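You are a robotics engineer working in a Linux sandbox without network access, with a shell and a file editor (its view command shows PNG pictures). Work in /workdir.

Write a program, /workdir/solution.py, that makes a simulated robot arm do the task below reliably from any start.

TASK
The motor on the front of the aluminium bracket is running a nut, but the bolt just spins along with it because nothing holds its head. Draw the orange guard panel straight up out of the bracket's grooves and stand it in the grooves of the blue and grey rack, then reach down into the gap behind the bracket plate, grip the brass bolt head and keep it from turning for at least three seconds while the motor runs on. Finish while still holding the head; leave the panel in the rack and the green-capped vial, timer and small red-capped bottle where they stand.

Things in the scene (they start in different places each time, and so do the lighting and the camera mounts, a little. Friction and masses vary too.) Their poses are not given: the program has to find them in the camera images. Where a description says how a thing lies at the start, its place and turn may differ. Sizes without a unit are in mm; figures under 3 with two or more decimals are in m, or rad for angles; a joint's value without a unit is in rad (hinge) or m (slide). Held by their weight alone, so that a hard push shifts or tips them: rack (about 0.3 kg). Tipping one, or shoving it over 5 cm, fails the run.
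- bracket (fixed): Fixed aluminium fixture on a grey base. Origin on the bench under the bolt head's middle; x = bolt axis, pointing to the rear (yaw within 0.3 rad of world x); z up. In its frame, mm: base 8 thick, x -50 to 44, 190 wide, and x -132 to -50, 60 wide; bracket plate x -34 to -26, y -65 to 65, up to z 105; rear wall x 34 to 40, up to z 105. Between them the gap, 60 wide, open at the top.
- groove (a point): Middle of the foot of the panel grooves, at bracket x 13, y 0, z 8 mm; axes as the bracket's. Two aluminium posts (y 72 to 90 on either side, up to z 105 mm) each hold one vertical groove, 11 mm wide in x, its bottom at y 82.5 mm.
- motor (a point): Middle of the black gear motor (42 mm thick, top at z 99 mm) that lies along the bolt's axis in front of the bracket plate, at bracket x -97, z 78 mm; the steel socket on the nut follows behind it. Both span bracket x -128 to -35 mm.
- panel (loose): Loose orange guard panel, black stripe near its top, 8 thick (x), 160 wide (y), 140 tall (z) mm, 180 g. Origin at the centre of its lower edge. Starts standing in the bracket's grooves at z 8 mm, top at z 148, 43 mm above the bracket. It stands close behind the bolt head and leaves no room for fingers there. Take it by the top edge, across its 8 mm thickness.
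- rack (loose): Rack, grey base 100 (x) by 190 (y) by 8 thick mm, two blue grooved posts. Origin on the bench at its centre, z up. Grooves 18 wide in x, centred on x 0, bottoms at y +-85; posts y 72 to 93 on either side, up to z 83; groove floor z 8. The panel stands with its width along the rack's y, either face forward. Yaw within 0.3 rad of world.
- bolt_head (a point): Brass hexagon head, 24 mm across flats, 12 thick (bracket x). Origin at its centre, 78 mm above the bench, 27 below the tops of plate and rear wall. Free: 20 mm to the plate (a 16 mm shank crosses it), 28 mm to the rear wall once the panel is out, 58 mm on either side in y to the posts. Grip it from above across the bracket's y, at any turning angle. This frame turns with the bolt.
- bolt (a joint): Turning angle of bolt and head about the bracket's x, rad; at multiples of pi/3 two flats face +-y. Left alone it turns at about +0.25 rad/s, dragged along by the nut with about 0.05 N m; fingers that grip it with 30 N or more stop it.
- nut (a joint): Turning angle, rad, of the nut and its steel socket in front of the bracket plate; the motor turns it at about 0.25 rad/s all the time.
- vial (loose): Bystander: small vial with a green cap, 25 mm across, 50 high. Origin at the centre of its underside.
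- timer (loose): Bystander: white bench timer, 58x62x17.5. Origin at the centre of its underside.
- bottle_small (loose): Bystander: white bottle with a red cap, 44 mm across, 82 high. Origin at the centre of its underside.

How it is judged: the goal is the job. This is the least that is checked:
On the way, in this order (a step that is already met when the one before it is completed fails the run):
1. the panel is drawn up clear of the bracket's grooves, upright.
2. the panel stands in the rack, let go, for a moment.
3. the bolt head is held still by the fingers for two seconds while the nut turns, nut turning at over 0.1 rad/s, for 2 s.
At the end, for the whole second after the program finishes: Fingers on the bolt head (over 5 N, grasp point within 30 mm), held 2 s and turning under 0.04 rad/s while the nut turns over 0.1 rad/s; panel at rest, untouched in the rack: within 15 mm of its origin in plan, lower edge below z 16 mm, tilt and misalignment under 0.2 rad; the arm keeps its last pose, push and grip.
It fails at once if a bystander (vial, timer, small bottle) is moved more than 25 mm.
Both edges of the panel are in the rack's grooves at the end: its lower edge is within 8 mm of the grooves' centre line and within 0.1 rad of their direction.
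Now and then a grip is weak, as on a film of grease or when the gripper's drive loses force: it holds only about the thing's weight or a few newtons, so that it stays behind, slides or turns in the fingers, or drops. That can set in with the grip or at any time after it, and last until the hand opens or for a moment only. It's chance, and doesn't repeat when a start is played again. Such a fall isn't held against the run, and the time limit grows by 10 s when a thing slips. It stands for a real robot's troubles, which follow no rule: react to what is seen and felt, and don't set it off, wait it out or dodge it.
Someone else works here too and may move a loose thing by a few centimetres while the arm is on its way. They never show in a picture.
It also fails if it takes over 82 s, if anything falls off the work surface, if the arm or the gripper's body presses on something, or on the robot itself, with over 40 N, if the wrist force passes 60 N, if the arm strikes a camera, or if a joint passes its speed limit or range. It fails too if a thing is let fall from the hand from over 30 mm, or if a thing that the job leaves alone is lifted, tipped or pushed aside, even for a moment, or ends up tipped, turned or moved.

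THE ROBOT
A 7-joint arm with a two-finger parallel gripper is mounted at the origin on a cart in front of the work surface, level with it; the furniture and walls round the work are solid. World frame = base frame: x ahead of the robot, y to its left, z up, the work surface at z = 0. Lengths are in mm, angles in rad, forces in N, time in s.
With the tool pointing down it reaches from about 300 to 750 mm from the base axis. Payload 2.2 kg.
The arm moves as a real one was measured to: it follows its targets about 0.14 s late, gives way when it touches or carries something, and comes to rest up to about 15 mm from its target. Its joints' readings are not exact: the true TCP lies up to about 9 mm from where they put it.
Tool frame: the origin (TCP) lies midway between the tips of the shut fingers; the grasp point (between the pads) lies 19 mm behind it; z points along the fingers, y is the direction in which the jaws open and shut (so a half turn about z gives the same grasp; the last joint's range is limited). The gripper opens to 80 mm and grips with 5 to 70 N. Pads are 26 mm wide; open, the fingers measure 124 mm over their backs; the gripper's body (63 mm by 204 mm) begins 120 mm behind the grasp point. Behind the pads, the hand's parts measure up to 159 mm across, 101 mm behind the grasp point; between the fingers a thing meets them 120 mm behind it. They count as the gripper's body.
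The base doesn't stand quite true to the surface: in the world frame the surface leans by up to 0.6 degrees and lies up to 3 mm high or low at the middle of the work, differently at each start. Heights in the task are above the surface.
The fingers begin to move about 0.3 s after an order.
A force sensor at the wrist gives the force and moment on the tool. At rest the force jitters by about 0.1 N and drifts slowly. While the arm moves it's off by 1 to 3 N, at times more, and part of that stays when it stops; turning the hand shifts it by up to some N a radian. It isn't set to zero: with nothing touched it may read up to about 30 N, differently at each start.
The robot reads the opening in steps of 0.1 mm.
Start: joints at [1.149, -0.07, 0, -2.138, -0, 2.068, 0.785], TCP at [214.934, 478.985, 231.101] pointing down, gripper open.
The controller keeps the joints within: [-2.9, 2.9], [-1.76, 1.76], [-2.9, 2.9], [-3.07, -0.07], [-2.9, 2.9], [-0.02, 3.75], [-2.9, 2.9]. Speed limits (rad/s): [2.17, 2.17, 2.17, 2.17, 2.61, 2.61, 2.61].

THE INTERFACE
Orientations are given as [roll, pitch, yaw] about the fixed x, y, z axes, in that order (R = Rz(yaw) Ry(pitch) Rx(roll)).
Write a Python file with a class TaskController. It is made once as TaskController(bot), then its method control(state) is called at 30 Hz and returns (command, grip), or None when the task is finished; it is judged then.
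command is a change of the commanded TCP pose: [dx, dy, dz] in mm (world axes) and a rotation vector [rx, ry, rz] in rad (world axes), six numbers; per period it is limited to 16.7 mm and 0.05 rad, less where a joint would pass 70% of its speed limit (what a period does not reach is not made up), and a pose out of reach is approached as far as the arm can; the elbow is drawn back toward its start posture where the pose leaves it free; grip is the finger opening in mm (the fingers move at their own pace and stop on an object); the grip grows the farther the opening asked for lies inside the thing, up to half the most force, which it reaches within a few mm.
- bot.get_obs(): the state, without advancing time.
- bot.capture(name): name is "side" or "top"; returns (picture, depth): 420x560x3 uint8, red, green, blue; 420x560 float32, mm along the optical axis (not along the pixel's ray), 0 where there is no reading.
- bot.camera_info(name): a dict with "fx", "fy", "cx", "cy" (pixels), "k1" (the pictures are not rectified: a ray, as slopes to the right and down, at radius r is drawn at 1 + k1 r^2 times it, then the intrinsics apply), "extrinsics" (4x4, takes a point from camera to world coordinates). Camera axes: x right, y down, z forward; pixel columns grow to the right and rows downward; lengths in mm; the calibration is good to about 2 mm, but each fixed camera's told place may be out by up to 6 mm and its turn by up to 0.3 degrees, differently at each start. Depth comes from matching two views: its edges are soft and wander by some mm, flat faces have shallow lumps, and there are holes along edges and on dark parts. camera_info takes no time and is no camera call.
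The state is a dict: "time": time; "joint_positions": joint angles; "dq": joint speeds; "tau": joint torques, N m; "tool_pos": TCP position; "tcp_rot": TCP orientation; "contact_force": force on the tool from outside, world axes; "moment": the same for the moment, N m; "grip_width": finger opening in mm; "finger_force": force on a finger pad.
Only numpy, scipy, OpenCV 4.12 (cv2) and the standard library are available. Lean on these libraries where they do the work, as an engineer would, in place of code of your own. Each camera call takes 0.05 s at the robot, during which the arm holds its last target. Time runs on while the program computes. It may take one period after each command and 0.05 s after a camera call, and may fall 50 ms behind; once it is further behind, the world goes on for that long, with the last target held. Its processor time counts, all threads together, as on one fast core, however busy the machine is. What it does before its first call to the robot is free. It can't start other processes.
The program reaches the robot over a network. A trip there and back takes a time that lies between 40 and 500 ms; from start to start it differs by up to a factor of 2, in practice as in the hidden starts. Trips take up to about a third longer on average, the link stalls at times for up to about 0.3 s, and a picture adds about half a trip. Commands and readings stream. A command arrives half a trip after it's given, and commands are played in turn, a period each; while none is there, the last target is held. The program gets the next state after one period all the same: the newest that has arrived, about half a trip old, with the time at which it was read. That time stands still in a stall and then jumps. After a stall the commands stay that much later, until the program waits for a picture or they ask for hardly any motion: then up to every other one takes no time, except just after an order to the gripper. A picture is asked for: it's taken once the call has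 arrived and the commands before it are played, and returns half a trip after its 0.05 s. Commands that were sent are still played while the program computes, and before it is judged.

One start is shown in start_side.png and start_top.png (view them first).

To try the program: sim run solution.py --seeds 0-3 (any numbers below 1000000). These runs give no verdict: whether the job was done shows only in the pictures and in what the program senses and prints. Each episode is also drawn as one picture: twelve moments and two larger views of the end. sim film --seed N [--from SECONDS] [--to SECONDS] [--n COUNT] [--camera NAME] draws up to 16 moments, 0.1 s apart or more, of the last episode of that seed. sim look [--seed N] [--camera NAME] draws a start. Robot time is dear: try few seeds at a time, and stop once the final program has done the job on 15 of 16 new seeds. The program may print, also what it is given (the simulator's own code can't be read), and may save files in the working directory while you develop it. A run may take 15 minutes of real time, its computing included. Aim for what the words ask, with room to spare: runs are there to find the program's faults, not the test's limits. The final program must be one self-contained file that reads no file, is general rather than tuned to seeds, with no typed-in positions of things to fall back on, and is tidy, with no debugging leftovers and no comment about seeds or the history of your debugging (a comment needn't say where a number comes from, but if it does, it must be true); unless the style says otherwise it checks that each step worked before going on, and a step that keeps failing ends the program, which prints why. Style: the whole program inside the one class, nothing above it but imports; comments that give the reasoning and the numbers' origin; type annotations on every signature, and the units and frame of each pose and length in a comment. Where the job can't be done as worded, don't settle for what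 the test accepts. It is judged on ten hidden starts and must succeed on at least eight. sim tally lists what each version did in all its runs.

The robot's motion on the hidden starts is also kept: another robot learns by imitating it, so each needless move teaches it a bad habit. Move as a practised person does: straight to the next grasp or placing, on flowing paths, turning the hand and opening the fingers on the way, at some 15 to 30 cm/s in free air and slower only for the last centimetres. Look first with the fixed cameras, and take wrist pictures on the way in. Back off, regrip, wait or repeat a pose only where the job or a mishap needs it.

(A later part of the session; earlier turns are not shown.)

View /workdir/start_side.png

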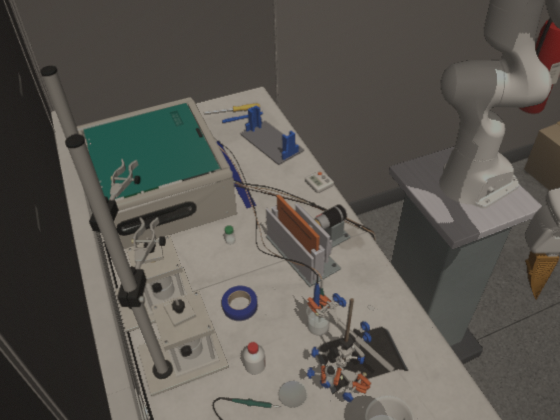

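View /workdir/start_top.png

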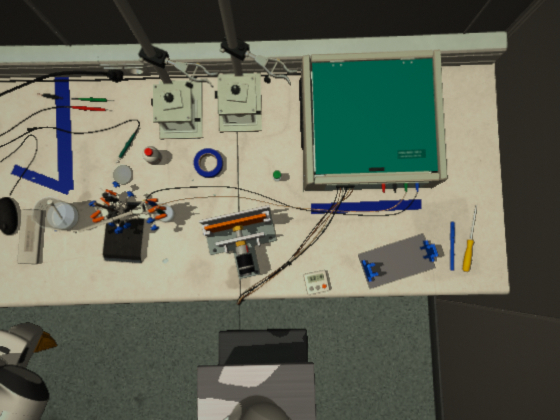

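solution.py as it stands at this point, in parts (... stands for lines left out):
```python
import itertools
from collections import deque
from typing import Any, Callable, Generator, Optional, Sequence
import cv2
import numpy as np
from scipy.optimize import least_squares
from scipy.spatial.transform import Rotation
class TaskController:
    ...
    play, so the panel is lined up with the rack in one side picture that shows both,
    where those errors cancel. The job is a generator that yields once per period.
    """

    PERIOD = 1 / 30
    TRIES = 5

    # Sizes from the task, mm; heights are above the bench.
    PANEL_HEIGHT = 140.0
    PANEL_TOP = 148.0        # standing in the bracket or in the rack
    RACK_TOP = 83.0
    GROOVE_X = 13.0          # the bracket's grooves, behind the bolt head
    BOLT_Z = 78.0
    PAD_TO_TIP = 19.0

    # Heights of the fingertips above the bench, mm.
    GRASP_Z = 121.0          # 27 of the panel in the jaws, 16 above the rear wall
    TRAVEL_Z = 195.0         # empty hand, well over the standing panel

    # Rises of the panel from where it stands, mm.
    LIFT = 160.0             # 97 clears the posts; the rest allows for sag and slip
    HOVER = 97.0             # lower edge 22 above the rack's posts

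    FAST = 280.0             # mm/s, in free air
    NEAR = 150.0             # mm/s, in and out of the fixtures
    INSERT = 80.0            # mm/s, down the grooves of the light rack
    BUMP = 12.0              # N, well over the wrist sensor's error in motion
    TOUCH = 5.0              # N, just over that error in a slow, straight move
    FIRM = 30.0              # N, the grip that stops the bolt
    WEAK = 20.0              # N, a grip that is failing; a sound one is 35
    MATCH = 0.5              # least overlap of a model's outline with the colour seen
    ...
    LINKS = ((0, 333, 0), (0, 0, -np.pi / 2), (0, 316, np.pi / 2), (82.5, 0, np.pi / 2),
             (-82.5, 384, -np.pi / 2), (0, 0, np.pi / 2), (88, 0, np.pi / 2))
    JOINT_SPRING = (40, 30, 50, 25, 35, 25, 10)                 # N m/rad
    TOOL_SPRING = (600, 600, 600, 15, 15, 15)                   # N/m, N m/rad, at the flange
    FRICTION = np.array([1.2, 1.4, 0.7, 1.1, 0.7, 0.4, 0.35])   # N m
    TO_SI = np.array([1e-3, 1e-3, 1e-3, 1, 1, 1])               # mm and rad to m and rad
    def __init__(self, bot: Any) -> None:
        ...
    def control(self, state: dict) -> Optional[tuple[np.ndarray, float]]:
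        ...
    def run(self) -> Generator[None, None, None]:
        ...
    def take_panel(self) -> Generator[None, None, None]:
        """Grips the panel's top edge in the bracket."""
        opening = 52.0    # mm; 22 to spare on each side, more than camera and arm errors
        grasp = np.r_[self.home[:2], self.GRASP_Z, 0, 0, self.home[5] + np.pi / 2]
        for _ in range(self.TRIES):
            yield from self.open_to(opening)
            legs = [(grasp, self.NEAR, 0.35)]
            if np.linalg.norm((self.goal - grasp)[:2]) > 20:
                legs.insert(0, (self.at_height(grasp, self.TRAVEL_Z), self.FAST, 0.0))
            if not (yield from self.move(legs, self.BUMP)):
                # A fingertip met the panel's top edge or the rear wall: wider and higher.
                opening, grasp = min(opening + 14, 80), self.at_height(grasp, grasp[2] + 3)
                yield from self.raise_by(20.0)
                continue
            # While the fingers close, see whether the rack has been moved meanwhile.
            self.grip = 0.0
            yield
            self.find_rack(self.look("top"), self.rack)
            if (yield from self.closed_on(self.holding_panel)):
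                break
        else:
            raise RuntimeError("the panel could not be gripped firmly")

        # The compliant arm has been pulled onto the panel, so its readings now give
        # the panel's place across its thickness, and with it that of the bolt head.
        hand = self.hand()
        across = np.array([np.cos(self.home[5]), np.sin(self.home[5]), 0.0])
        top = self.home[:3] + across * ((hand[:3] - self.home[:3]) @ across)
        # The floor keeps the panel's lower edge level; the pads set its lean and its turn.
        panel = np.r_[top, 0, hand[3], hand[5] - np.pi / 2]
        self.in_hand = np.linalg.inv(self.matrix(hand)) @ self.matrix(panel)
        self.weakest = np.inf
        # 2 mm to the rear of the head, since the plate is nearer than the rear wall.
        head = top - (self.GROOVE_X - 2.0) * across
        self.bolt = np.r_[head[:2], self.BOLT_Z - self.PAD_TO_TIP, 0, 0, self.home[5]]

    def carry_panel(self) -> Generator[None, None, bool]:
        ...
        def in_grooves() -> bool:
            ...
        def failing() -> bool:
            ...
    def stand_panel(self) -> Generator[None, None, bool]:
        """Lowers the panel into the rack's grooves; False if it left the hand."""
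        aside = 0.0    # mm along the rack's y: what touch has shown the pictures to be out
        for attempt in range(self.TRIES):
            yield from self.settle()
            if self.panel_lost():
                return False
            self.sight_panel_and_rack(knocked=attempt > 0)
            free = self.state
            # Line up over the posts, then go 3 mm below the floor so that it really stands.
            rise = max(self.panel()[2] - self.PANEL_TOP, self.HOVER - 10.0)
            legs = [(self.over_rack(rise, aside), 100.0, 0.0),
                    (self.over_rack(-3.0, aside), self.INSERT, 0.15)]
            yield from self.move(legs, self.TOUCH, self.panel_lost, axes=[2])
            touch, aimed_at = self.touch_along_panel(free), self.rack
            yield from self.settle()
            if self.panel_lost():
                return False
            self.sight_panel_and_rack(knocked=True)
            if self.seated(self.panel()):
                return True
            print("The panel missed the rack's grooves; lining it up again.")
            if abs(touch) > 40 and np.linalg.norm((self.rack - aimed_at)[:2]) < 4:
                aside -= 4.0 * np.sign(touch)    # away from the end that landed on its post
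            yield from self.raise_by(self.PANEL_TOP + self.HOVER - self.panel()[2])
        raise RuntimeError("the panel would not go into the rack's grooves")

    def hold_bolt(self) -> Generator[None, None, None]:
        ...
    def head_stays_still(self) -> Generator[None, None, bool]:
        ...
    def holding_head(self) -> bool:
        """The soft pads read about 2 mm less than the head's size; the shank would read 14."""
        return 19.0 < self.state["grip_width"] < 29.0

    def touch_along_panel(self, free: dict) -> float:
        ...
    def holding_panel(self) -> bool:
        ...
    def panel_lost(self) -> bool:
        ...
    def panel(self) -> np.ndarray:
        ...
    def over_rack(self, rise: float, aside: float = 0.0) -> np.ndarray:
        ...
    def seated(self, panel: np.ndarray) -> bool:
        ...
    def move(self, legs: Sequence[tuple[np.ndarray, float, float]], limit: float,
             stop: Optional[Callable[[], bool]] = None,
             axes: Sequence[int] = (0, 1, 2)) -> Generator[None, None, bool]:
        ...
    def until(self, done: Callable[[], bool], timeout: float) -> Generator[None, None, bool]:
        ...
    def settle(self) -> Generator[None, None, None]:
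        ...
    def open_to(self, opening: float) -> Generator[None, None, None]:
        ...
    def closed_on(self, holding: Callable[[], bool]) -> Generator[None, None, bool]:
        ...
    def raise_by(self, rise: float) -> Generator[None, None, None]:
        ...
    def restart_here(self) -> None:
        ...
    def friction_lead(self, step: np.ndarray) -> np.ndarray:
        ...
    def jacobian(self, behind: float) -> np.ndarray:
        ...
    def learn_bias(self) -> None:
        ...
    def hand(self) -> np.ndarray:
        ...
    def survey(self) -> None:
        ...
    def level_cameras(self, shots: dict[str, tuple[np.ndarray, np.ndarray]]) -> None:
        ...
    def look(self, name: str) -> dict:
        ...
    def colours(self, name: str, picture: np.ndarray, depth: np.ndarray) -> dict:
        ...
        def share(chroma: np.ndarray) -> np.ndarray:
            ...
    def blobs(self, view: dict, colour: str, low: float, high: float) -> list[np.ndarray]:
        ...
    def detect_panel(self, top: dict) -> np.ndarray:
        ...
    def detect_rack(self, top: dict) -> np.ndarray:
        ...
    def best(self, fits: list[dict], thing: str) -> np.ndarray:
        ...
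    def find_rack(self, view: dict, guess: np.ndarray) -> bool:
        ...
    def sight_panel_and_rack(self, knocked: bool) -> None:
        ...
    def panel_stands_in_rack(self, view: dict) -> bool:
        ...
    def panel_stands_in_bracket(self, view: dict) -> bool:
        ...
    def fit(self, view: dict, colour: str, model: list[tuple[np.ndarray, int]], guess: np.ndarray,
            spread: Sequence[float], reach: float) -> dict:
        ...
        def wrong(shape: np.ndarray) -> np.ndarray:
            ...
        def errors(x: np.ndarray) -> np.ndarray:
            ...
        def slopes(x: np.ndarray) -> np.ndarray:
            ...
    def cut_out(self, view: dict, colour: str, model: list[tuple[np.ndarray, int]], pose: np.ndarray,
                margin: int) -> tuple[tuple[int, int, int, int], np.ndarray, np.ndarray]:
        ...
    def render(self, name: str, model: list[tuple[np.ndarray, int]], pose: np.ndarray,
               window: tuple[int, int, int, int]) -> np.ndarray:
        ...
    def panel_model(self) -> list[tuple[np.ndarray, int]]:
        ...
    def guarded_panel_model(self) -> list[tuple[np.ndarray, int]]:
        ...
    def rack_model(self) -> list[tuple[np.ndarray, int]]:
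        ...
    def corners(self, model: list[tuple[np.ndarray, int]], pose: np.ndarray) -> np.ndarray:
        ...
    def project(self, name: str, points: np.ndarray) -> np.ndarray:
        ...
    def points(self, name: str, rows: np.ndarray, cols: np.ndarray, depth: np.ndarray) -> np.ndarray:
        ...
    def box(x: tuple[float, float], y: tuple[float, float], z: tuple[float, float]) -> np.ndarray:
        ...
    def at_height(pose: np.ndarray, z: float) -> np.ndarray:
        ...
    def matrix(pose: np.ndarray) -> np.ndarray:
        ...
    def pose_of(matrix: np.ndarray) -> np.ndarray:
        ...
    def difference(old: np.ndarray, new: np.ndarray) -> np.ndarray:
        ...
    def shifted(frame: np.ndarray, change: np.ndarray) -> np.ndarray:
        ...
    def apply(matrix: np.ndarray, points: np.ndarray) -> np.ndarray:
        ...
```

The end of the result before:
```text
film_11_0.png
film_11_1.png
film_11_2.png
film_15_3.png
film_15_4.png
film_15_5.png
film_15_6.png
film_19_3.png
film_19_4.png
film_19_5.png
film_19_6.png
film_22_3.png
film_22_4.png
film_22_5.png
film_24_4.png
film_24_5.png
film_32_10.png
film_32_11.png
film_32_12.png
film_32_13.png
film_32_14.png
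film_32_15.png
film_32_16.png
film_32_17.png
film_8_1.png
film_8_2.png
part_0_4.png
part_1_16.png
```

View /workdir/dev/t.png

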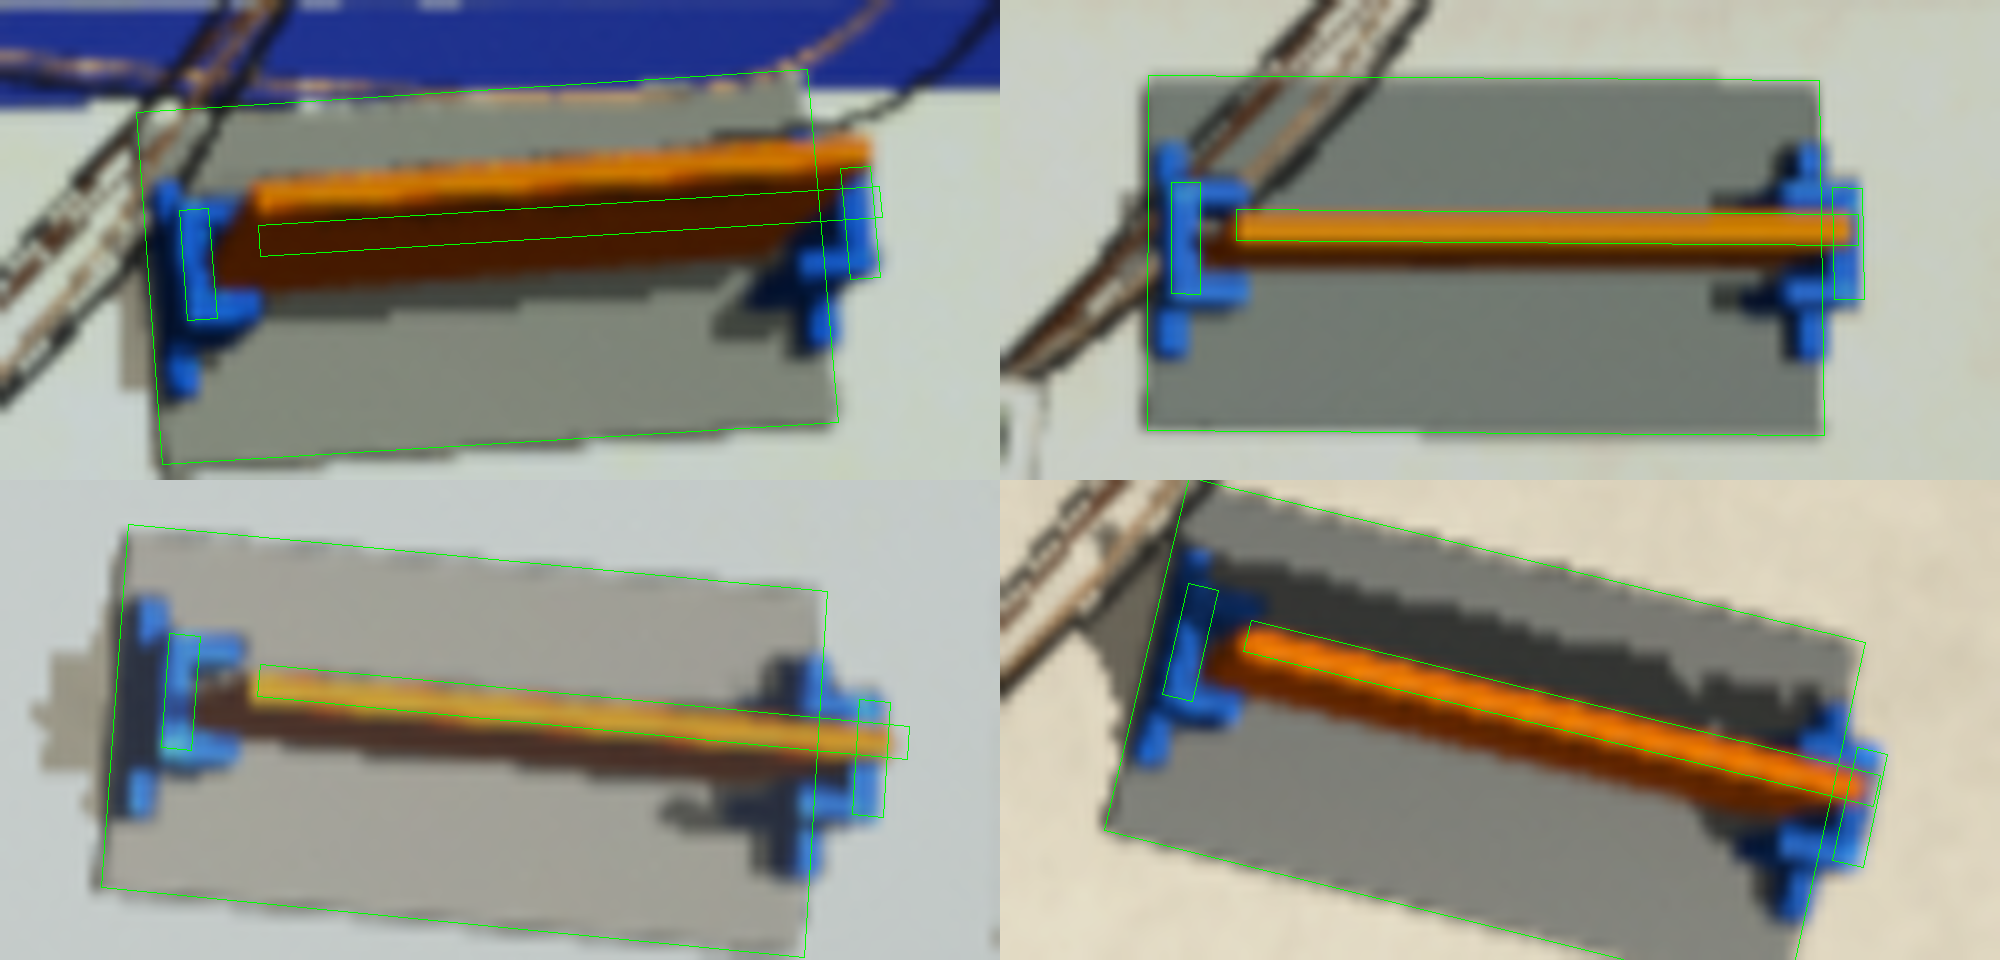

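```bash
cd /workdir; python3 - <<'E'
s=open('solution.py').read()
def rep(a,b):
    global s
    assert s.count(a)==1,a
    s=s.replace(a,b)
def between(a,b,new):
    global s
    i=s.index(a); j=s.index(b,i); s=s[:i]+new+s[j:]
between("        aside = 0.0 ","            touch, aimed_at",'''        aside = 0.0    # mm along the rack's y: what touch has shown the pictures to be out
        knocked = False
        for _ in range(self.TRIES):
            yield from self.settle()
            if self.panel_lost():
                return False
            self.sight_panel_and_rack(knocked)
            above = self.over_rack(max(self.panel()[2] - self.PANEL_TOP, self.HOVER - 10.0), aside)
            if np.linalg.norm((above - self.hand())[:2]) > 12:
                # The rack has been moved. The arm swings out after so long a step aside,
                # so go over there and look again rather than straight down.
                yield from self.move([(above, 100.0, 0.0)], self.BUMP, self.panel_lost)
                continue
            # Line up, then down to just below the floor so that the panel really stands.
            free = self.state
            legs = [(above, 100.0, 0.0), (self.over_rack(-1.5, aside), self.INSERT, 0.15)]
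            yield from self.move(legs, self.TOUCH, self.panel_lost, axes=[2])
            knocked = True
''')
rep("self.sight_panel_and_rack(knocked=True)","self.sight_panel_and_rack(knocked)")
between("    # Sizes from the task","    # Rises of",'''    # Sizes from the task, mm; heights are above the bench.
    PANEL_HEIGHT = 140.0
    PANEL_TOP = 148.0        # standing in the bracket or in the rack
    RACK_TOP = 83.0
    GROOVE_X = 13.0          # the bracket's grooves, behind the bolt head

    # Heights of the fingertips above the bench, mm. A descent ends about 4 mm low.
    GRASP_Z = 121.0          # then 31 of the panel are in the jaws, 12 above the rear wall
    BOLT_Z = 63.0            # then the grasp point, 19 behind the tips, is on the axis at 78
    TRAVEL_Z = 195.0         # empty hand, well over the standing panel

''')
rep("self.BOLT_Z - self.PAD_TO_TIP","self.BOLT_Z")
rep('''"""The soft pads read about 2 mm less than the head's size; the shank would read 14."""
        return 19.0 <''','''"""The soft pads read up to 5 mm less than the head's size; the shank is only 16."""
        return 17.0 <''')
rep("TRIES = 5","TRIES = 6")
open('solution.py','w').write(s)
E
cat solution.py; awk 'length>110' solution.py | wc -l
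```

```text
import itertools
from collections import deque
from typing import Any, Callable, Generator, Optional, Sequence

import cv2
import numpy as np
from scipy.optimize import least_squares
from scipy.spatial.transform import Rotation


class TaskController:
    """Moves the guard panel from the bracket to the rack, then holds the bolt head.

    Lengths are in mm, angles in rad, forces in N, times in s. A pose is
    [x, y, z, roll, pitch, yaw] in the bench frame unless a comment says otherwise.
      bench frame: the world frame, tilted and raised so that the surface is z = 0.
      hand frame:  the tool frame turned half round its x, so that roll = pitch = 0
                   points the fingers down. Origin at the fingertips, jaws along y.
      panel frame: origin in the middle of the panel's TOP edge, where it is held.
      rack frame, bracket frame: as in the task.

    The cameras and the joint readings are each out by more than the rack's 5 mm of
    play, so the panel is lined up with the rack in one side picture that shows both,
    where those errors cancel. The job is a generator that yields once per period.
    """

    PERIOD = 1 / 30
    TRIES = 6

    # Sizes from the task, mm; heights are above the bench.
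    PANEL_HEIGHT = 140.0
    PANEL_TOP = 148.0        # standing in the bracket or in the rack
    RACK_TOP = 83.0
    GROOVE_X = 13.0          # the bracket's grooves, behind the bolt head

    # Heights of the fingertips above the bench, mm. A descent ends about 4 mm low.
    GRASP_Z = 121.0          # then 31 of the panel are in the jaws, 12 above the rear wall
    BOLT_Z = 63.0            # then the grasp point, 19 behind the tips, is on the axis at 78
    TRAVEL_Z = 195.0         # empty hand, well over the standing panel

    # Rises of the panel from where it stands, mm.
    LIFT = 160.0             # 97 clears the posts; the rest allows for sag and slip
    HOVER = 97.0             # lower edge 22 above the rack's posts

    FAST = 280.0             # mm/s, in free air
    NEAR = 150.0             # mm/s, in and out of the fixtures
    INSERT = 80.0            # mm/s, down the grooves of the light rack

    BUMP = 12.0              # N, well over the wrist sensor's error in motion
    TOUCH = 5.0              # N, just over that error in a slow, straight move
    FIRM = 30.0              # N, the grip that stops the bolt
    WEAK = 20.0              # N, a grip that is failing; a sound one is 35

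    MATCH = 0.5              # least overlap of a model's outline with the colour seen

    # The arm. Links (a mm, d mm, twist) in modified DH form are a Franka's, which
    # reproduce the TCP reported. Springs and friction were matched to logged motion.
    LINKS = ((0, 333, 0), (0, 0, -np.pi / 2), (0, 316, np.pi / 2), (82.5, 0, np.pi / 2),
             (-82.5, 384, -np.pi / 2), (0, 0, np.pi / 2), (88, 0, np.pi / 2))
    JOINT_SPRING = (40, 30, 50, 25, 35, 25, 10)                 # N m/rad
    TOOL_SPRING = (600, 600, 600, 15, 15, 15)                   # N/m, N m/rad, at the flange
    FRICTION = np.array([1.2, 1.4, 0.7, 1.1, 0.7, 0.4, 0.35])   # N m
    TO_SI = np.array([1e-3, 1e-3, 1e-3, 1, 1, 1])               # mm and rad to m and rad

    def __init__(self, bot: Any) -> None:
        self.bot = bot
        self.state = bot.get_obs()
        self.cameras = {name: dict(bot.camera_info(name)) for name in ("top", "side")}
        self.white: dict[str, np.ndarray] = {}    # per camera, gains that grey the bench
        self.bench = np.eye(4)       # bench frame to world frame
        self.commanded = np.eye(4)   # hand frame to world frame, as last commanded
        self.in_hand = np.eye(4)     # panel frame to hand frame
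        self.home = np.zeros(6)      # pose of the panel in the bracket, as seen
        self.rack = np.zeros(6)      # pose of the rack, as last seen
        self.bolt = np.zeros(6)      # pose of the hand on the bolt head
        self.goal = np.zeros(6)      # pose at which the hand should be now
        self.bias = np.array([0, 0, 6.0, 0, 0, 0])    # added to the goal; the arm sags 6 mm
        self.history: deque = deque(maxlen=18)        # (goal, goal + bias) of the last 0.6 s
        self.drive = np.zeros(7)     # the way each joint was last asked to turn, -1 to 1
        self.grip = 80.0             # opening asked for, mm
        self.weakest = np.inf        # least finger force since the panel was last located, N
        self.job = self.run()

    def control(self, state: dict) -> Optional[tuple[np.ndarray, float]]:
        if state["time"] > self.state["time"]:    # a stalled link repeats the old reading
            self.state = state
            self.weakest = min(self.weakest, state["finger_force"])
            self.learn_bias()
        try:
            next(self.job)
        except StopIteration:
            return None
        except RuntimeError as reason:
            print(f"Stopped: {reason}.")
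            return None
        step = self.difference(self.matrix(self.history[-1][0]), self.matrix(self.goal))
        self.history.append((self.goal, self.goal + self.bias))
        target = self.shifted(self.bench @ self.matrix(self.goal + self.bias), self.friction_lead(step))
        # The robot drops whatever is over its limits for a period, so stay inside them
        # (14 mm, 0.045 rad) and send the rest later.
        command = self.difference(self.commanded, target)
        command /= max(1, np.linalg.norm(command[:3]) / 14, np.linalg.norm(command[3:]) / 0.045)
        self.commanded = self.shifted(self.commanded, command)
        return command, self.grip

    # ------------------------------------------------------------------ the job

    def run(self) -> Generator[None, None, None]:
        self.survey()
        for _ in range(self.TRIES):
            yield from self.take_panel()
            if (yield from self.carry_panel()) and (yield from self.stand_panel()):
                break
            print("The grip on the panel failed.")
            yield from self.settle()
            self.restart_here()
            if self.holding_panel():
                continue    # it is back at the foot of the bracket's grooves
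            side = self.look("side")
            if self.panel_stands_in_bracket(side):
                continue
            if self.panel_stands_in_rack(side):
                break
            raise RuntimeError("the panel fell; lying down it is too wide for the jaws")
        else:
            raise RuntimeError("the panel kept slipping out of the fingers")
        yield from self.open_to(64.0)    # leaves 18 mm to the bolt head and to the posts
        yield from self.hold_bolt()
        if not self.panel_stands_in_rack(self.look("top")):
            raise RuntimeError("the bolt head is held, but the panel is not seen in the rack")
        print("Done: the panel stands in the rack and the bolt head is held still.")

    def take_panel(self) -> Generator[None, None, None]:
        """Grips the panel's top edge in the bracket."""
        opening = 52.0    # mm; 22 to spare on each side, more than camera and arm errors
        grasp = np.r_[self.home[:2], self.GRASP_Z, 0, 0, self.home[5] + np.pi / 2]
        for _ in range(self.TRIES):
            yield from self.open_to(opening)
            legs = [(grasp, self.NEAR, 0.35)]
            if np.linalg.norm((self.goal - grasp)[:2]) > 20:
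                legs.insert(0, (self.at_height(grasp, self.TRAVEL_Z), self.FAST, 0.0))
            if not (yield from self.move(legs, self.BUMP)):
                # A fingertip met the panel's top edge or the rear wall: wider and higher.
                opening, grasp = min(opening + 14, 80), self.at_height(grasp, grasp[2] + 3)
                yield from self.raise_by(20.0)
                continue
            # While the fingers close, see whether the rack has been moved meanwhile.
            self.grip = 0.0
            yield
            self.find_rack(self.look("top"), self.rack)
            if (yield from self.closed_on(self.holding_panel)):
                break
        else:
            raise RuntimeError("the panel could not be gripped firmly")

        # The compliant arm has been pulled onto the panel, so its readings now give
        # the panel's place across its thickness, and with it that of the bolt head.
        hand = self.hand()
        across = np.array([np.cos(self.home[5]), np.sin(self.home[5]), 0.0])
        top = self.home[:3] + across * ((hand[:3] - self.home[:3]) @ across)
        # The floor keeps the panel's lower edge level; the pads set its lean and its turn.
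        panel = np.r_[top, 0, hand[3], hand[5] - np.pi / 2]
        self.in_hand = np.linalg.inv(self.matrix(hand)) @ self.matrix(panel)
        self.weakest = np.inf
        # 2 mm to the rear of the head, since the plate is nearer than the rear wall.
        head = top - (self.GROOVE_X - 2.0) * across
        self.bolt = np.r_[head[:2], self.BOLT_Z, 0, 0, self.home[5]]

    def carry_panel(self) -> Generator[None, None, bool]:
        """Draws the panel out and brings it over the rack.

        False if it left the hand, or if it had to be put back for a better grip.
        """
        start = self.goal

        def in_grooves() -> bool:
            # They are 97 mm deep. The goal counts: the lagging hand will still get there.
            return np.linalg.norm((self.goal - start)[:3]) < 80

        def failing() -> bool:
            return self.panel_lost() or (in_grooves() and self.state["finger_force"] < self.WEAK)

        legs = [(self.at_height(start, start[2] + self.LIFT), self.NEAR, 0.0),
                (self.over_rack(self.LIFT), self.FAST, 0.3),
                (self.over_rack(self.HOVER), self.NEAR, 0.55)]
        if (yield from self.move(legs, self.BUMP, failing)):
            return True
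        if self.panel_lost():
            return False
        if in_grooves():
            yield from self.move([(start, self.INSERT, 0.0)], self.BUMP, self.panel_lost)
            return False
        if np.linalg.norm((self.panel() - self.rack)[:2]) > 30:
            raise RuntimeError("the panel caught on something on its way to the rack")
        yield from self.raise_by(25.0)    # it has slid down in the fingers and met a post
        return True

    def stand_panel(self) -> Generator[None, None, bool]:
        """Lowers the panel into the rack's grooves; False if it left the hand."""
        aside = 0.0    # mm along the rack's y: what touch has shown the pictures to be out
        knocked = False
        for _ in range(self.TRIES):
            yield from self.settle()
            if self.panel_lost():
                return False
            self.sight_panel_and_rack(knocked)
            above = self.over_rack(max(self.panel()[2] - self.PANEL_TOP, self.HOVER - 10.0), aside)
            if np.linalg.norm((above - self.hand())[:2]) > 12:
                # The rack has been moved. The arm swings out after so long a step aside,
                # so go over there and look again rather than straight down.
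                yield from self.move([(above, 100.0, 0.0)], self.BUMP, self.panel_lost)
                continue
            # Line up, then down to just below the floor so that the panel really stands.
            free = self.state
            legs = [(above, 100.0, 0.0), (self.over_rack(-1.5, aside), self.INSERT, 0.15)]
            yield from self.move(legs, self.TOUCH, self.panel_lost, axes=[2])
            knocked = True
            touch, aimed_at = self.touch_along_panel(free), self.rack
            yield from self.settle()
            if self.panel_lost():
                return False
            self.sight_panel_and_rack(knocked)
            if self.seated(self.panel()):
                return True
            print("The panel missed the rack's grooves; lining it up again.")
            if abs(touch) > 40 and np.linalg.norm((self.rack - aimed_at)[:2]) < 4:
                aside -= 4.0 * np.sign(touch)    # away from the end that landed on its post
            yield from self.raise_by(self.PANEL_TOP + self.HOVER - self.panel()[2])
        raise RuntimeError("the panel would not go into the rack's grooves")

    def hold_bolt(self) -> Generator[None, None, None]:
        """Goes to the bolt head and grips it until it has stood still long enough."""
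        self.restart_here()
        legs = [(self.at_height(self.goal, max(self.goal[2], self.TRAVEL_Z)), 200.0, 0.0),
                (self.at_height(self.bolt, self.TRAVEL_Z), self.FAST, 0.3),
                (self.bolt, self.NEAR, 0.3)]
        for _ in range(self.TRIES):
            if (yield from self.move(legs, self.BUMP)):
                break
            if np.linalg.norm((self.hand() - self.bolt)[:2]) > 30:
                raise RuntimeError("the hand met something on its way to the bolt")
            self.grip = 76.0    # a fingertip landed on the head: come down again, wider
            yield from self.raise_by(20.0)
            legs = [(self.bolt, self.INSERT, 0.0)]
        else:
            raise RuntimeError("the fingers could not be lowered round the bolt head")
        for _ in range(self.TRIES):
            self.grip = 0.0
            if (yield from self.closed_on(self.holding_head)) and (yield from self.head_stays_still()):
                return
            print("The grip does not hold the bolt head; gripping it again.")
            self.grip = 42.0
            yield from self.until(lambda: self.state["grip_width"] > 34, 1.5)
        raise RuntimeError("the bolt head could not be held still")

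    def head_stays_still(self) -> Generator[None, None, bool]:
        """True after 4 s (the task's three, and one to spare) of a firm grip at one opening.

        A turning hexagon works the jaws between 24 mm (flats) and 27.7 (corners): even
        over a corner that is 0.3 mm in little more than a second. The head may first
        turn on until its flats meet the pads, which takes up to about 2 s.
        """
        start = since = firm = self.state["time"]
        width = self.state["grip_width"]
        while self.state["time"] - since < 4.0:
            yield
            now = self.state["time"]
            if self.state["finger_force"] >= self.FIRM:
                firm = now
            if firm < now or abs(self.state["grip_width"] - width) > 0.3:
                since, width = now, self.state["grip_width"]
            if now - firm > 0.3 or since - start > 2.5 or not self.holding_head():
                return False
        return True

    def holding_head(self) -> bool:
        """The soft pads read up to 5 mm less than the head's size; the shank is only 16."""
        return 17.0 < self.state["grip_width"] < 29.0

    def touch_along_panel(self, free: dict) -> float:
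        """Where the panel's lower edge is pushed up, mm along the rack's y; 0 if it is not.

        `free` is a state from when it hung free.
        """
        force, moment = (self.state[key] - free[key] for key in ("contact_force", "moment"))
< truncated lines 286-500 >
... hue = (green - np.minimum(red, blue)) / np.maximum(abs(red - blue), 1)

        def share(chroma: np.ndarray) -> np.ndarray:
            # Saturation tells the coloured things, even in shade, from the tinted greys.
            # On an outline, chroma mixes in proportion between that of its two sides.
            inside = (chroma > 0.16 * total).astype(np.uint8)
            near, far = np.ones((3, 3)), np.ones((5, 5))
            low, high = cv2.erode(np.maximum(chroma, 0), far), cv2.dilate(chroma, near)
            mixed = np.clip((chroma - low) / np.maximum(high - low, 10), 0, 1)
            return np.maximum(cv2.erode(inside, near), mixed * cv2.dilate(inside, near))

        # The panel's hue is about 0.35, the fingers' 0.6. From above, glare can turn the
        # panel's edge amber too, but there the fingers are hidden under the hand.
        amber = (hue > 0.49) & (name == "side")
        warm = share(red - blue)
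        return {"name": name, "depth": depth, "orange": warm * ~amber, "amber": warm * amber,
                "blue": share(blue - red)}

    def blobs(self, view: dict, colour: str, low: float, high: float) -> list[np.ndarray]:
        """Plan points (mm, bench frame) of each patch of a colour whose top is low to high mm up.

        The depth is too rough to place the pixels: they are put on the plane z = high - 20.
        """
        mask = cv2.morphologyEx((view[colour] > 0.6).astype(np.uint8), cv2.MORPH_CLOSE, np.ones((3, 3)))
        _, labels, stats, _ = cv2.connectedComponentsWithStats(mask)
        eye = self.cameras[view["name"]]["extrinsics"][:3, 3]
        rows, cols = np.nonzero(mask)
        depth, labels = view["depth"][rows, cols], labels[rows, cols]
        rays = self.points(view["name"], rows, cols, np.ones(len(rows))) - eye
        heights = eye[2] + rays[:, 2] * depth
        plan = eye[:2] + rays[:, :2] * (high - 20 - eye[2]) / rays[:, 2:]
        found = []
        for label in np.flatnonzero(stats[:, cv2.CC_STAT_AREA] >= 25):
            seen = heights[(labels == label) & (depth > 0)]
            if len(seen) >= 5 and low < np.percentile(seen, 85) < high:
                found.append(plan[labels == label])
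        return found

    def detect_panel(self, top: dict) -> np.ndarray:
        """Pose of the panel in the bracket: a long orange strip, about 148 mm up."""
        fits = []
        for plan in self.blobs(top, "orange", 90, self.PANEL_TOP + 20):
            along = np.linalg.svd(plan - plan.mean(0), full_matrices=False)[2][0]
            if 120 < np.ptp(plan @ along) < 200:
                guess = np.r_[plan.mean(0), self.PANEL_TOP, 0, 0, np.arctan(-along[0] / along[1])]
                fits.append(self.fit(top, "orange", self.guarded_panel_model(), guess,
                                     [30, 30, 0, 0, 0, 0.3], 20))
        return self.best(fits, "panel")

    def detect_rack(self, top: dict) -> np.ndarray:
        """Pose of the rack: two blue posts some 170 mm apart, roughly along y."""
        posts = [plan.mean(0) for plan in self.blobs(top, "blue", 35, self.RACK_TOP + 20)]
        fits = []
        for one, other in itertools.combinations(posts, 2):
            dx, dy = one - other
            if 140 < np.hypot(dx, dy) < 200 and abs(dx) < 0.6 * abs(dy):
                guess = np.r_[(one + other) / 2, 0, 0, 0, np.arctan(-dx / dy)]
                fits.append(self.fit(top, "blue", self.rack_model(), guess, [30, 30, 0, 0, 0, 0.3], 30))
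        return self.best(fits, "rack")

    def best(self, fits: list[dict], thing: str) -> np.ndarray:
        """Pose of the fit that matches its picture best."""
        if not fits or max(fit["match"] for fit in fits) < self.MATCH:
            raise RuntimeError(f"the {thing} was not found in the top picture")
        return max(fits, key=lambda fit: fit["match"])["pose"]

    def find_rack(self, view: dict, guess: np.ndarray) -> bool:
        """Updates the rack's pose if it shows within 70 mm of the pose guessed."""
        fit = self.fit(view, "blue", self.rack_model(), guess, [50, 50, 0, 0, 0, 0.1], 70)
        if fit["match"] > self.MATCH:
            self.rack = fit["pose"]
        return fit["match"] > self.MATCH

    def sight_panel_and_rack(self, knocked: bool) -> None:
        """Updates the rack's pose and the panel's pose in the hand from one side picture.

        One view cannot tell a panel that is lower from one that is nearer. Normally its
        height is known from the arm's rise. If the grip has weakened or the picture does
        not bear that height out, the panel has slid or turned in the fingers, and what is
        known is its place along the top edge. If `knocked`, it may have turned a little.
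        """
        side = self.look("side")
        if not self.find_rack(side, self.rack):
            raise RuntimeError("the rack is no longer to be seen where it was")
        guess, roll = self.panel(), 0.03 if knocked else 0.006
        fit = self.fit(side, "orange", self.panel_model(), guess, [6, 3, 0.5, roll, 0.008, 0.008], 20)
        slid = self.fit(side, "orange", self.panel_model(), guess, [6, 1, 40, 0.15, 0.008, 0.008], 90)
        # A margin of 3 in the cost is what a shift of 7 mm along y would need.
        if self.weakest < self.WEAK or slid["cost"] + 3 < fit["cost"]:
            fit = slid
        if fit["match"] < self.MATCH:
            raise RuntimeError("the panel is not to be seen in the hand")
        self.in_hand = np.linalg.inv(self.matrix(self.hand())) @ self.matrix(fit["pose"])
        self.weakest = np.inf

    def panel_stands_in_rack(self, view: dict) -> bool:
        """Whether a panel that is out of the hand is seen standing in the rack."""
        self.find_rack(view, self.rack)
        guess = self.at_height(self.rack, self.PANEL_TOP)
        # It may lean by 0.13 rad in the wide grooves.
        fit = self.fit(view, "orange", self.panel_model(), guess, [8, 3, 0, 0, 0.04, 0.03], 15)
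        return fit["match"] > self.MATCH and self.seated(fit["pose"])

    def panel_stands_in_bracket(self, view: dict) -> bool:
        """Whether most of the 43 mm that stood above the bracket is orange still, or behind a finger."""
        model = [(self.box((-4, 4), (-80, 80), (-43, 0)), 255)]
        strip = self.render(view["name"], model, self.home, (0, 0, *view["depth"].shape[::-1]))
        return (strip * (view["orange"] + view["amber"])).sum() > self.MATCH * strip.sum()

    def fit(self, view: dict, colour: str, model: list[tuple[np.ndarray, int]], guess: np.ndarray,
            spread: Sequence[float], reach: float) -> dict:
        """Fits a model's outline to a colour, within `reach` mm of the pose guessed.

        `spread` is how far each part of the pose may be expected to be from the guess
        (mm and rad; 0 fixes it). Returns the pose, a cost that can be compared between
        fits to one picture, and the match (0 to 1).
        """
        name, spread = view["name"], np.array(spread, float)
        free = spread > 0
        probes = np.diag([1, 1, 1, 0.01, 0.01, 0.01])[free]    # about a third of a pixel each

        # Start from the best shift of the outline across the picture, reached by the
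        # likeliest change of position.
        slope = (self.project(name, guess[:3] + np.eye(3)) - self.project(name, guess[None, :3])).T
        margin = int(reach * np.linalg.norm(slope, 2)) + 1
        window, seen, weight = self.cut_out(view, colour, model, guess, margin)
        shape = self.render(name, model, guess, window)[margin:-margin, margin:-margin]
        score = cv2.matchTemplate(weight * (2 * seen - 1), shape, cv2.TM_CCORR)
        shift = np.array(cv2.minMaxLoc(score)[3]) - margin
        start = np.r_[np.linalg.pinv(slope * spread[:3]) @ shift * spread[:3], 0, 0, 0]
        window, seen, weight = self.cut_out(view, colour, model, guess + start, 8)

        def wrong(shape: np.ndarray) -> np.ndarray:
            # 0.7 pixel is the blur of edges in the pictures.
            error = cv2.GaussianBlur(weight * (cv2.GaussianBlur(shape, (0, 0), 0.7) - seen), (0, 0), 0.6)
            # An outline seen evenly too thin or too fat says nothing about the pose.
            soft = cv2.GaussianBlur(shape, (0, 0), 0.9)
            rim = weight * soft * (1 - soft)
            return (error - rim * (rim * error).sum() / ((rim * rim).sum() + 1e-3)).ravel()

        def errors(x: np.ndarray) -> np.ndarray:
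            # A change of one spread costs about as much as an outline 0.15 pixel out.
            change = x @ probes
            return np.r_[wrong(self.render(name, model, guess + change, window)), change[free] / spread[free]]

        def slopes(x: np.ndarray) -> np.ndarray:
            return np.array([(errors(x + step) - errors(x - step)) / 2 for step in np.eye(len(x))]).T

        result = least_squares(errors, start[free], slopes, method="lm", max_nfev=10, ftol=1e-3)
        pose = guess + result.x @ probes
        shape = self.render(name, model, pose, window)
        near = weight * cv2.dilate(shape, np.ones((5, 5)))
        # Overlap over union; a thing that is mostly hidden does not count as matched.
        union = max((near * np.maximum(shape, seen)).sum(), 0.4 * shape.sum(), 1.0)
        return {"pose": pose, "cost": result.cost - (wrong(0 * shape) ** 2).sum() / 2,
                "match": (near * np.minimum(shape, seen)).sum() / union}

    def cut_out(self, view: dict, colour: str, model: list[tuple[np.ndarray, int]], pose: np.ndarray,
                margin: int) -> tuple[tuple[int, int, int, int], np.ndarray, np.ndarray]:
        """The window `margin` pixels round a model, the colour in it, and each pixel's weight.

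        Things of the other colours may hide this one, so their pixels count neither way.
        """
        pixels = self.project(view["name"], self.corners(model, pose))
        u0, v0 = pixels.min(0).astype(int) - margin
        u1, v1 = pixels.max(0).astype(int) + margin + 2
        move = np.array([[1.0, 0, -u0], [0, 1, -v0]])
        seen, *others = (cv2.warpAffine(view[key], move, (u1 - u0, v1 - v0), flags=cv2.INTER_NEAREST)
                         for key in [colour, *({"orange", "amber", "blue"} - {colour})])
        return (u0, v0, u1, v1), seen, 1 - cv2.dilate(sum(others), np.ones((3, 3))).clip(0, 1)

    def render(self, name: str, model: list[tuple[np.ndarray, int]], pose: np.ndarray,
               window: tuple[int, int, int, int]) -> np.ndarray:
        """Share of each pixel in a window (left, top, right, bottom) that the model covers."""
        u0, v0, u1, v1 = window
        fine = np.zeros((8 * (v1 - v0), 8 * (u1 - u0)), np.uint8)    # 8 x 8 samples a pixel
        pixels = self.project(name, self.corners(model, pose))
        corners = np.round(((pixels - [u0, v0]) * 8 + 3.5) * 16).astype(np.int32).reshape(-1, 8, 2)
        for box, (_, paint) in zip(corners, model):
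            cv2.fillConvexPoly(fine, cv2.convexHull(box), paint, shift=4)
        return cv2.resize(fine, (u1 - u0, v1 - v0), interpolation=cv2.INTER_AREA) / np.float32(255)

    # ------------------------------------------------------------------- models
    # Lists of (box, paint), painted in turn: 255 is the thing, 0 something that hides it.

    def panel_model(self) -> list[tuple[np.ndarray, int]]:
        """The panel; mm, panel frame."""
        return [(self.box((-4, 4), (-80, 80), (-140, 0)), 255)]

    def guarded_panel_model(self) -> list[tuple[np.ndarray, int]]:
        """The panel from above, its ends partly hidden by the bracket's posts; mm, panel frame."""
        posts = [(self.box(x, (side * y, side * 90), (-140, -43)), 0)
                 for side in (-1, 1) for x, y in (((-11, -5.5), 72), ((-11, 11), 82.5))]
        return self.panel_model() + posts + [(self.box((-4, 4), (-80, 80), (-43, 0)), 255)]

    def rack_model(self) -> list[tuple[np.ndarray, int]]:
        """The blue posts; mm, rack frame. Outer widths and feet were measured in pictures."""
        parts = (((-15, 15), 85, 83), ((-15, -9), 72, 83), ((9, 15), 72, 83), ((-28, 28), 85, 32))
        return [(self.box(x, (side * y, side * 93), (8, z)), 255) for side in (-1, 1) for x, y, z in parts]

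    # ----------------------------------------------------------------- geometry

    def corners(self, model: list[tuple[np.ndarray, int]], pose: np.ndarray) -> np.ndarray:
        """Corners of a model's boxes at a pose; mm, bench frame."""
        return self.apply(self.matrix(pose), np.vstack([box for box, _ in model]))

    def project(self, name: str, points: np.ndarray) -> np.ndarray:
        """Pixels (column, row) of points given in mm, bench frame."""
        camera = self.cameras[name]
        local = (points - camera["extrinsics"][:3, 3]) @ camera["extrinsics"][:3, :3]
        slopes = local[:, :2] / local[:, 2:]
        slopes *= 1 + camera["k1"] * (slopes ** 2).sum(1, keepdims=True)
        return slopes * [camera["fx"], camera["fy"]] + [camera["cx"], camera["cy"]]

    def points(self, name: str, rows: np.ndarray, cols: np.ndarray, depth: np.ndarray) -> np.ndarray:
        """Points (mm, in the frame of the camera's extrinsics) of pixels at these depths."""
        camera = self.cameras[name]
        lens = np.array([[camera["fx"], 0, camera["cx"]], [0, camera["fy"], camera["cy"]], [0, 0, 1]])
        slopes = cv2.undistortPoints(np.c_[cols, rows].astype(float)[:, None], lens,
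                                     np.array([camera["k1"], 0, 0, 0]))[:, 0]
        return self.apply(camera["extrinsics"], np.c_[slopes, np.ones(len(rows))] * depth[:, None])

    @staticmethod
    def box(x: tuple[float, float], y: tuple[float, float], z: tuple[float, float]) -> np.ndarray:
        return np.array(list(itertools.product(x, y, z)), float)

    @staticmethod
    def at_height(pose: np.ndarray, z: float) -> np.ndarray:
        return np.r_[pose[:2], z, pose[3:]]

    @staticmethod
    def matrix(pose: np.ndarray) -> np.ndarray:
        matrix = np.eye(4)
        matrix[:3, :3], matrix[:3, 3] = Rotation.from_euler("xyz", pose[3:]).as_matrix(), pose[:3]
        return matrix

    @staticmethod
    def pose_of(matrix: np.ndarray) -> np.ndarray:
        return np.r_[matrix[:3, 3], Rotation.from_matrix(matrix[:3, :3]).as_euler("xyz")]

    @staticmethod
    def difference(old: np.ndarray, new: np.ndarray) -> np.ndarray:
        """Shift (mm) and rotation vector from one frame to another, in their common axes."""
        return np.r_[new[:3, 3] - old[:3, 3], Rotation.from_matrix(new[:3, :3] @ old[:3, :3].T).as_rotvec()]

    @staticmethod
    def shifted(frame: np.ndarray, change: np.ndarray) -> np.ndarray:
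        """The frame after such a shift and rotation."""
        moved = frame.copy()
        moved[:3, 3] += change[:3]
        moved[:3, :3] = Rotation.from_rotvec(change[3:]).as_matrix() @ frame[:3, :3]
        return moved

    @staticmethod
    def apply(matrix: np.ndarray, points: np.ndarray) -> np.ndarray:
        return points @ matrix[:3, :3].T + matrix[:3, 3]
1
```

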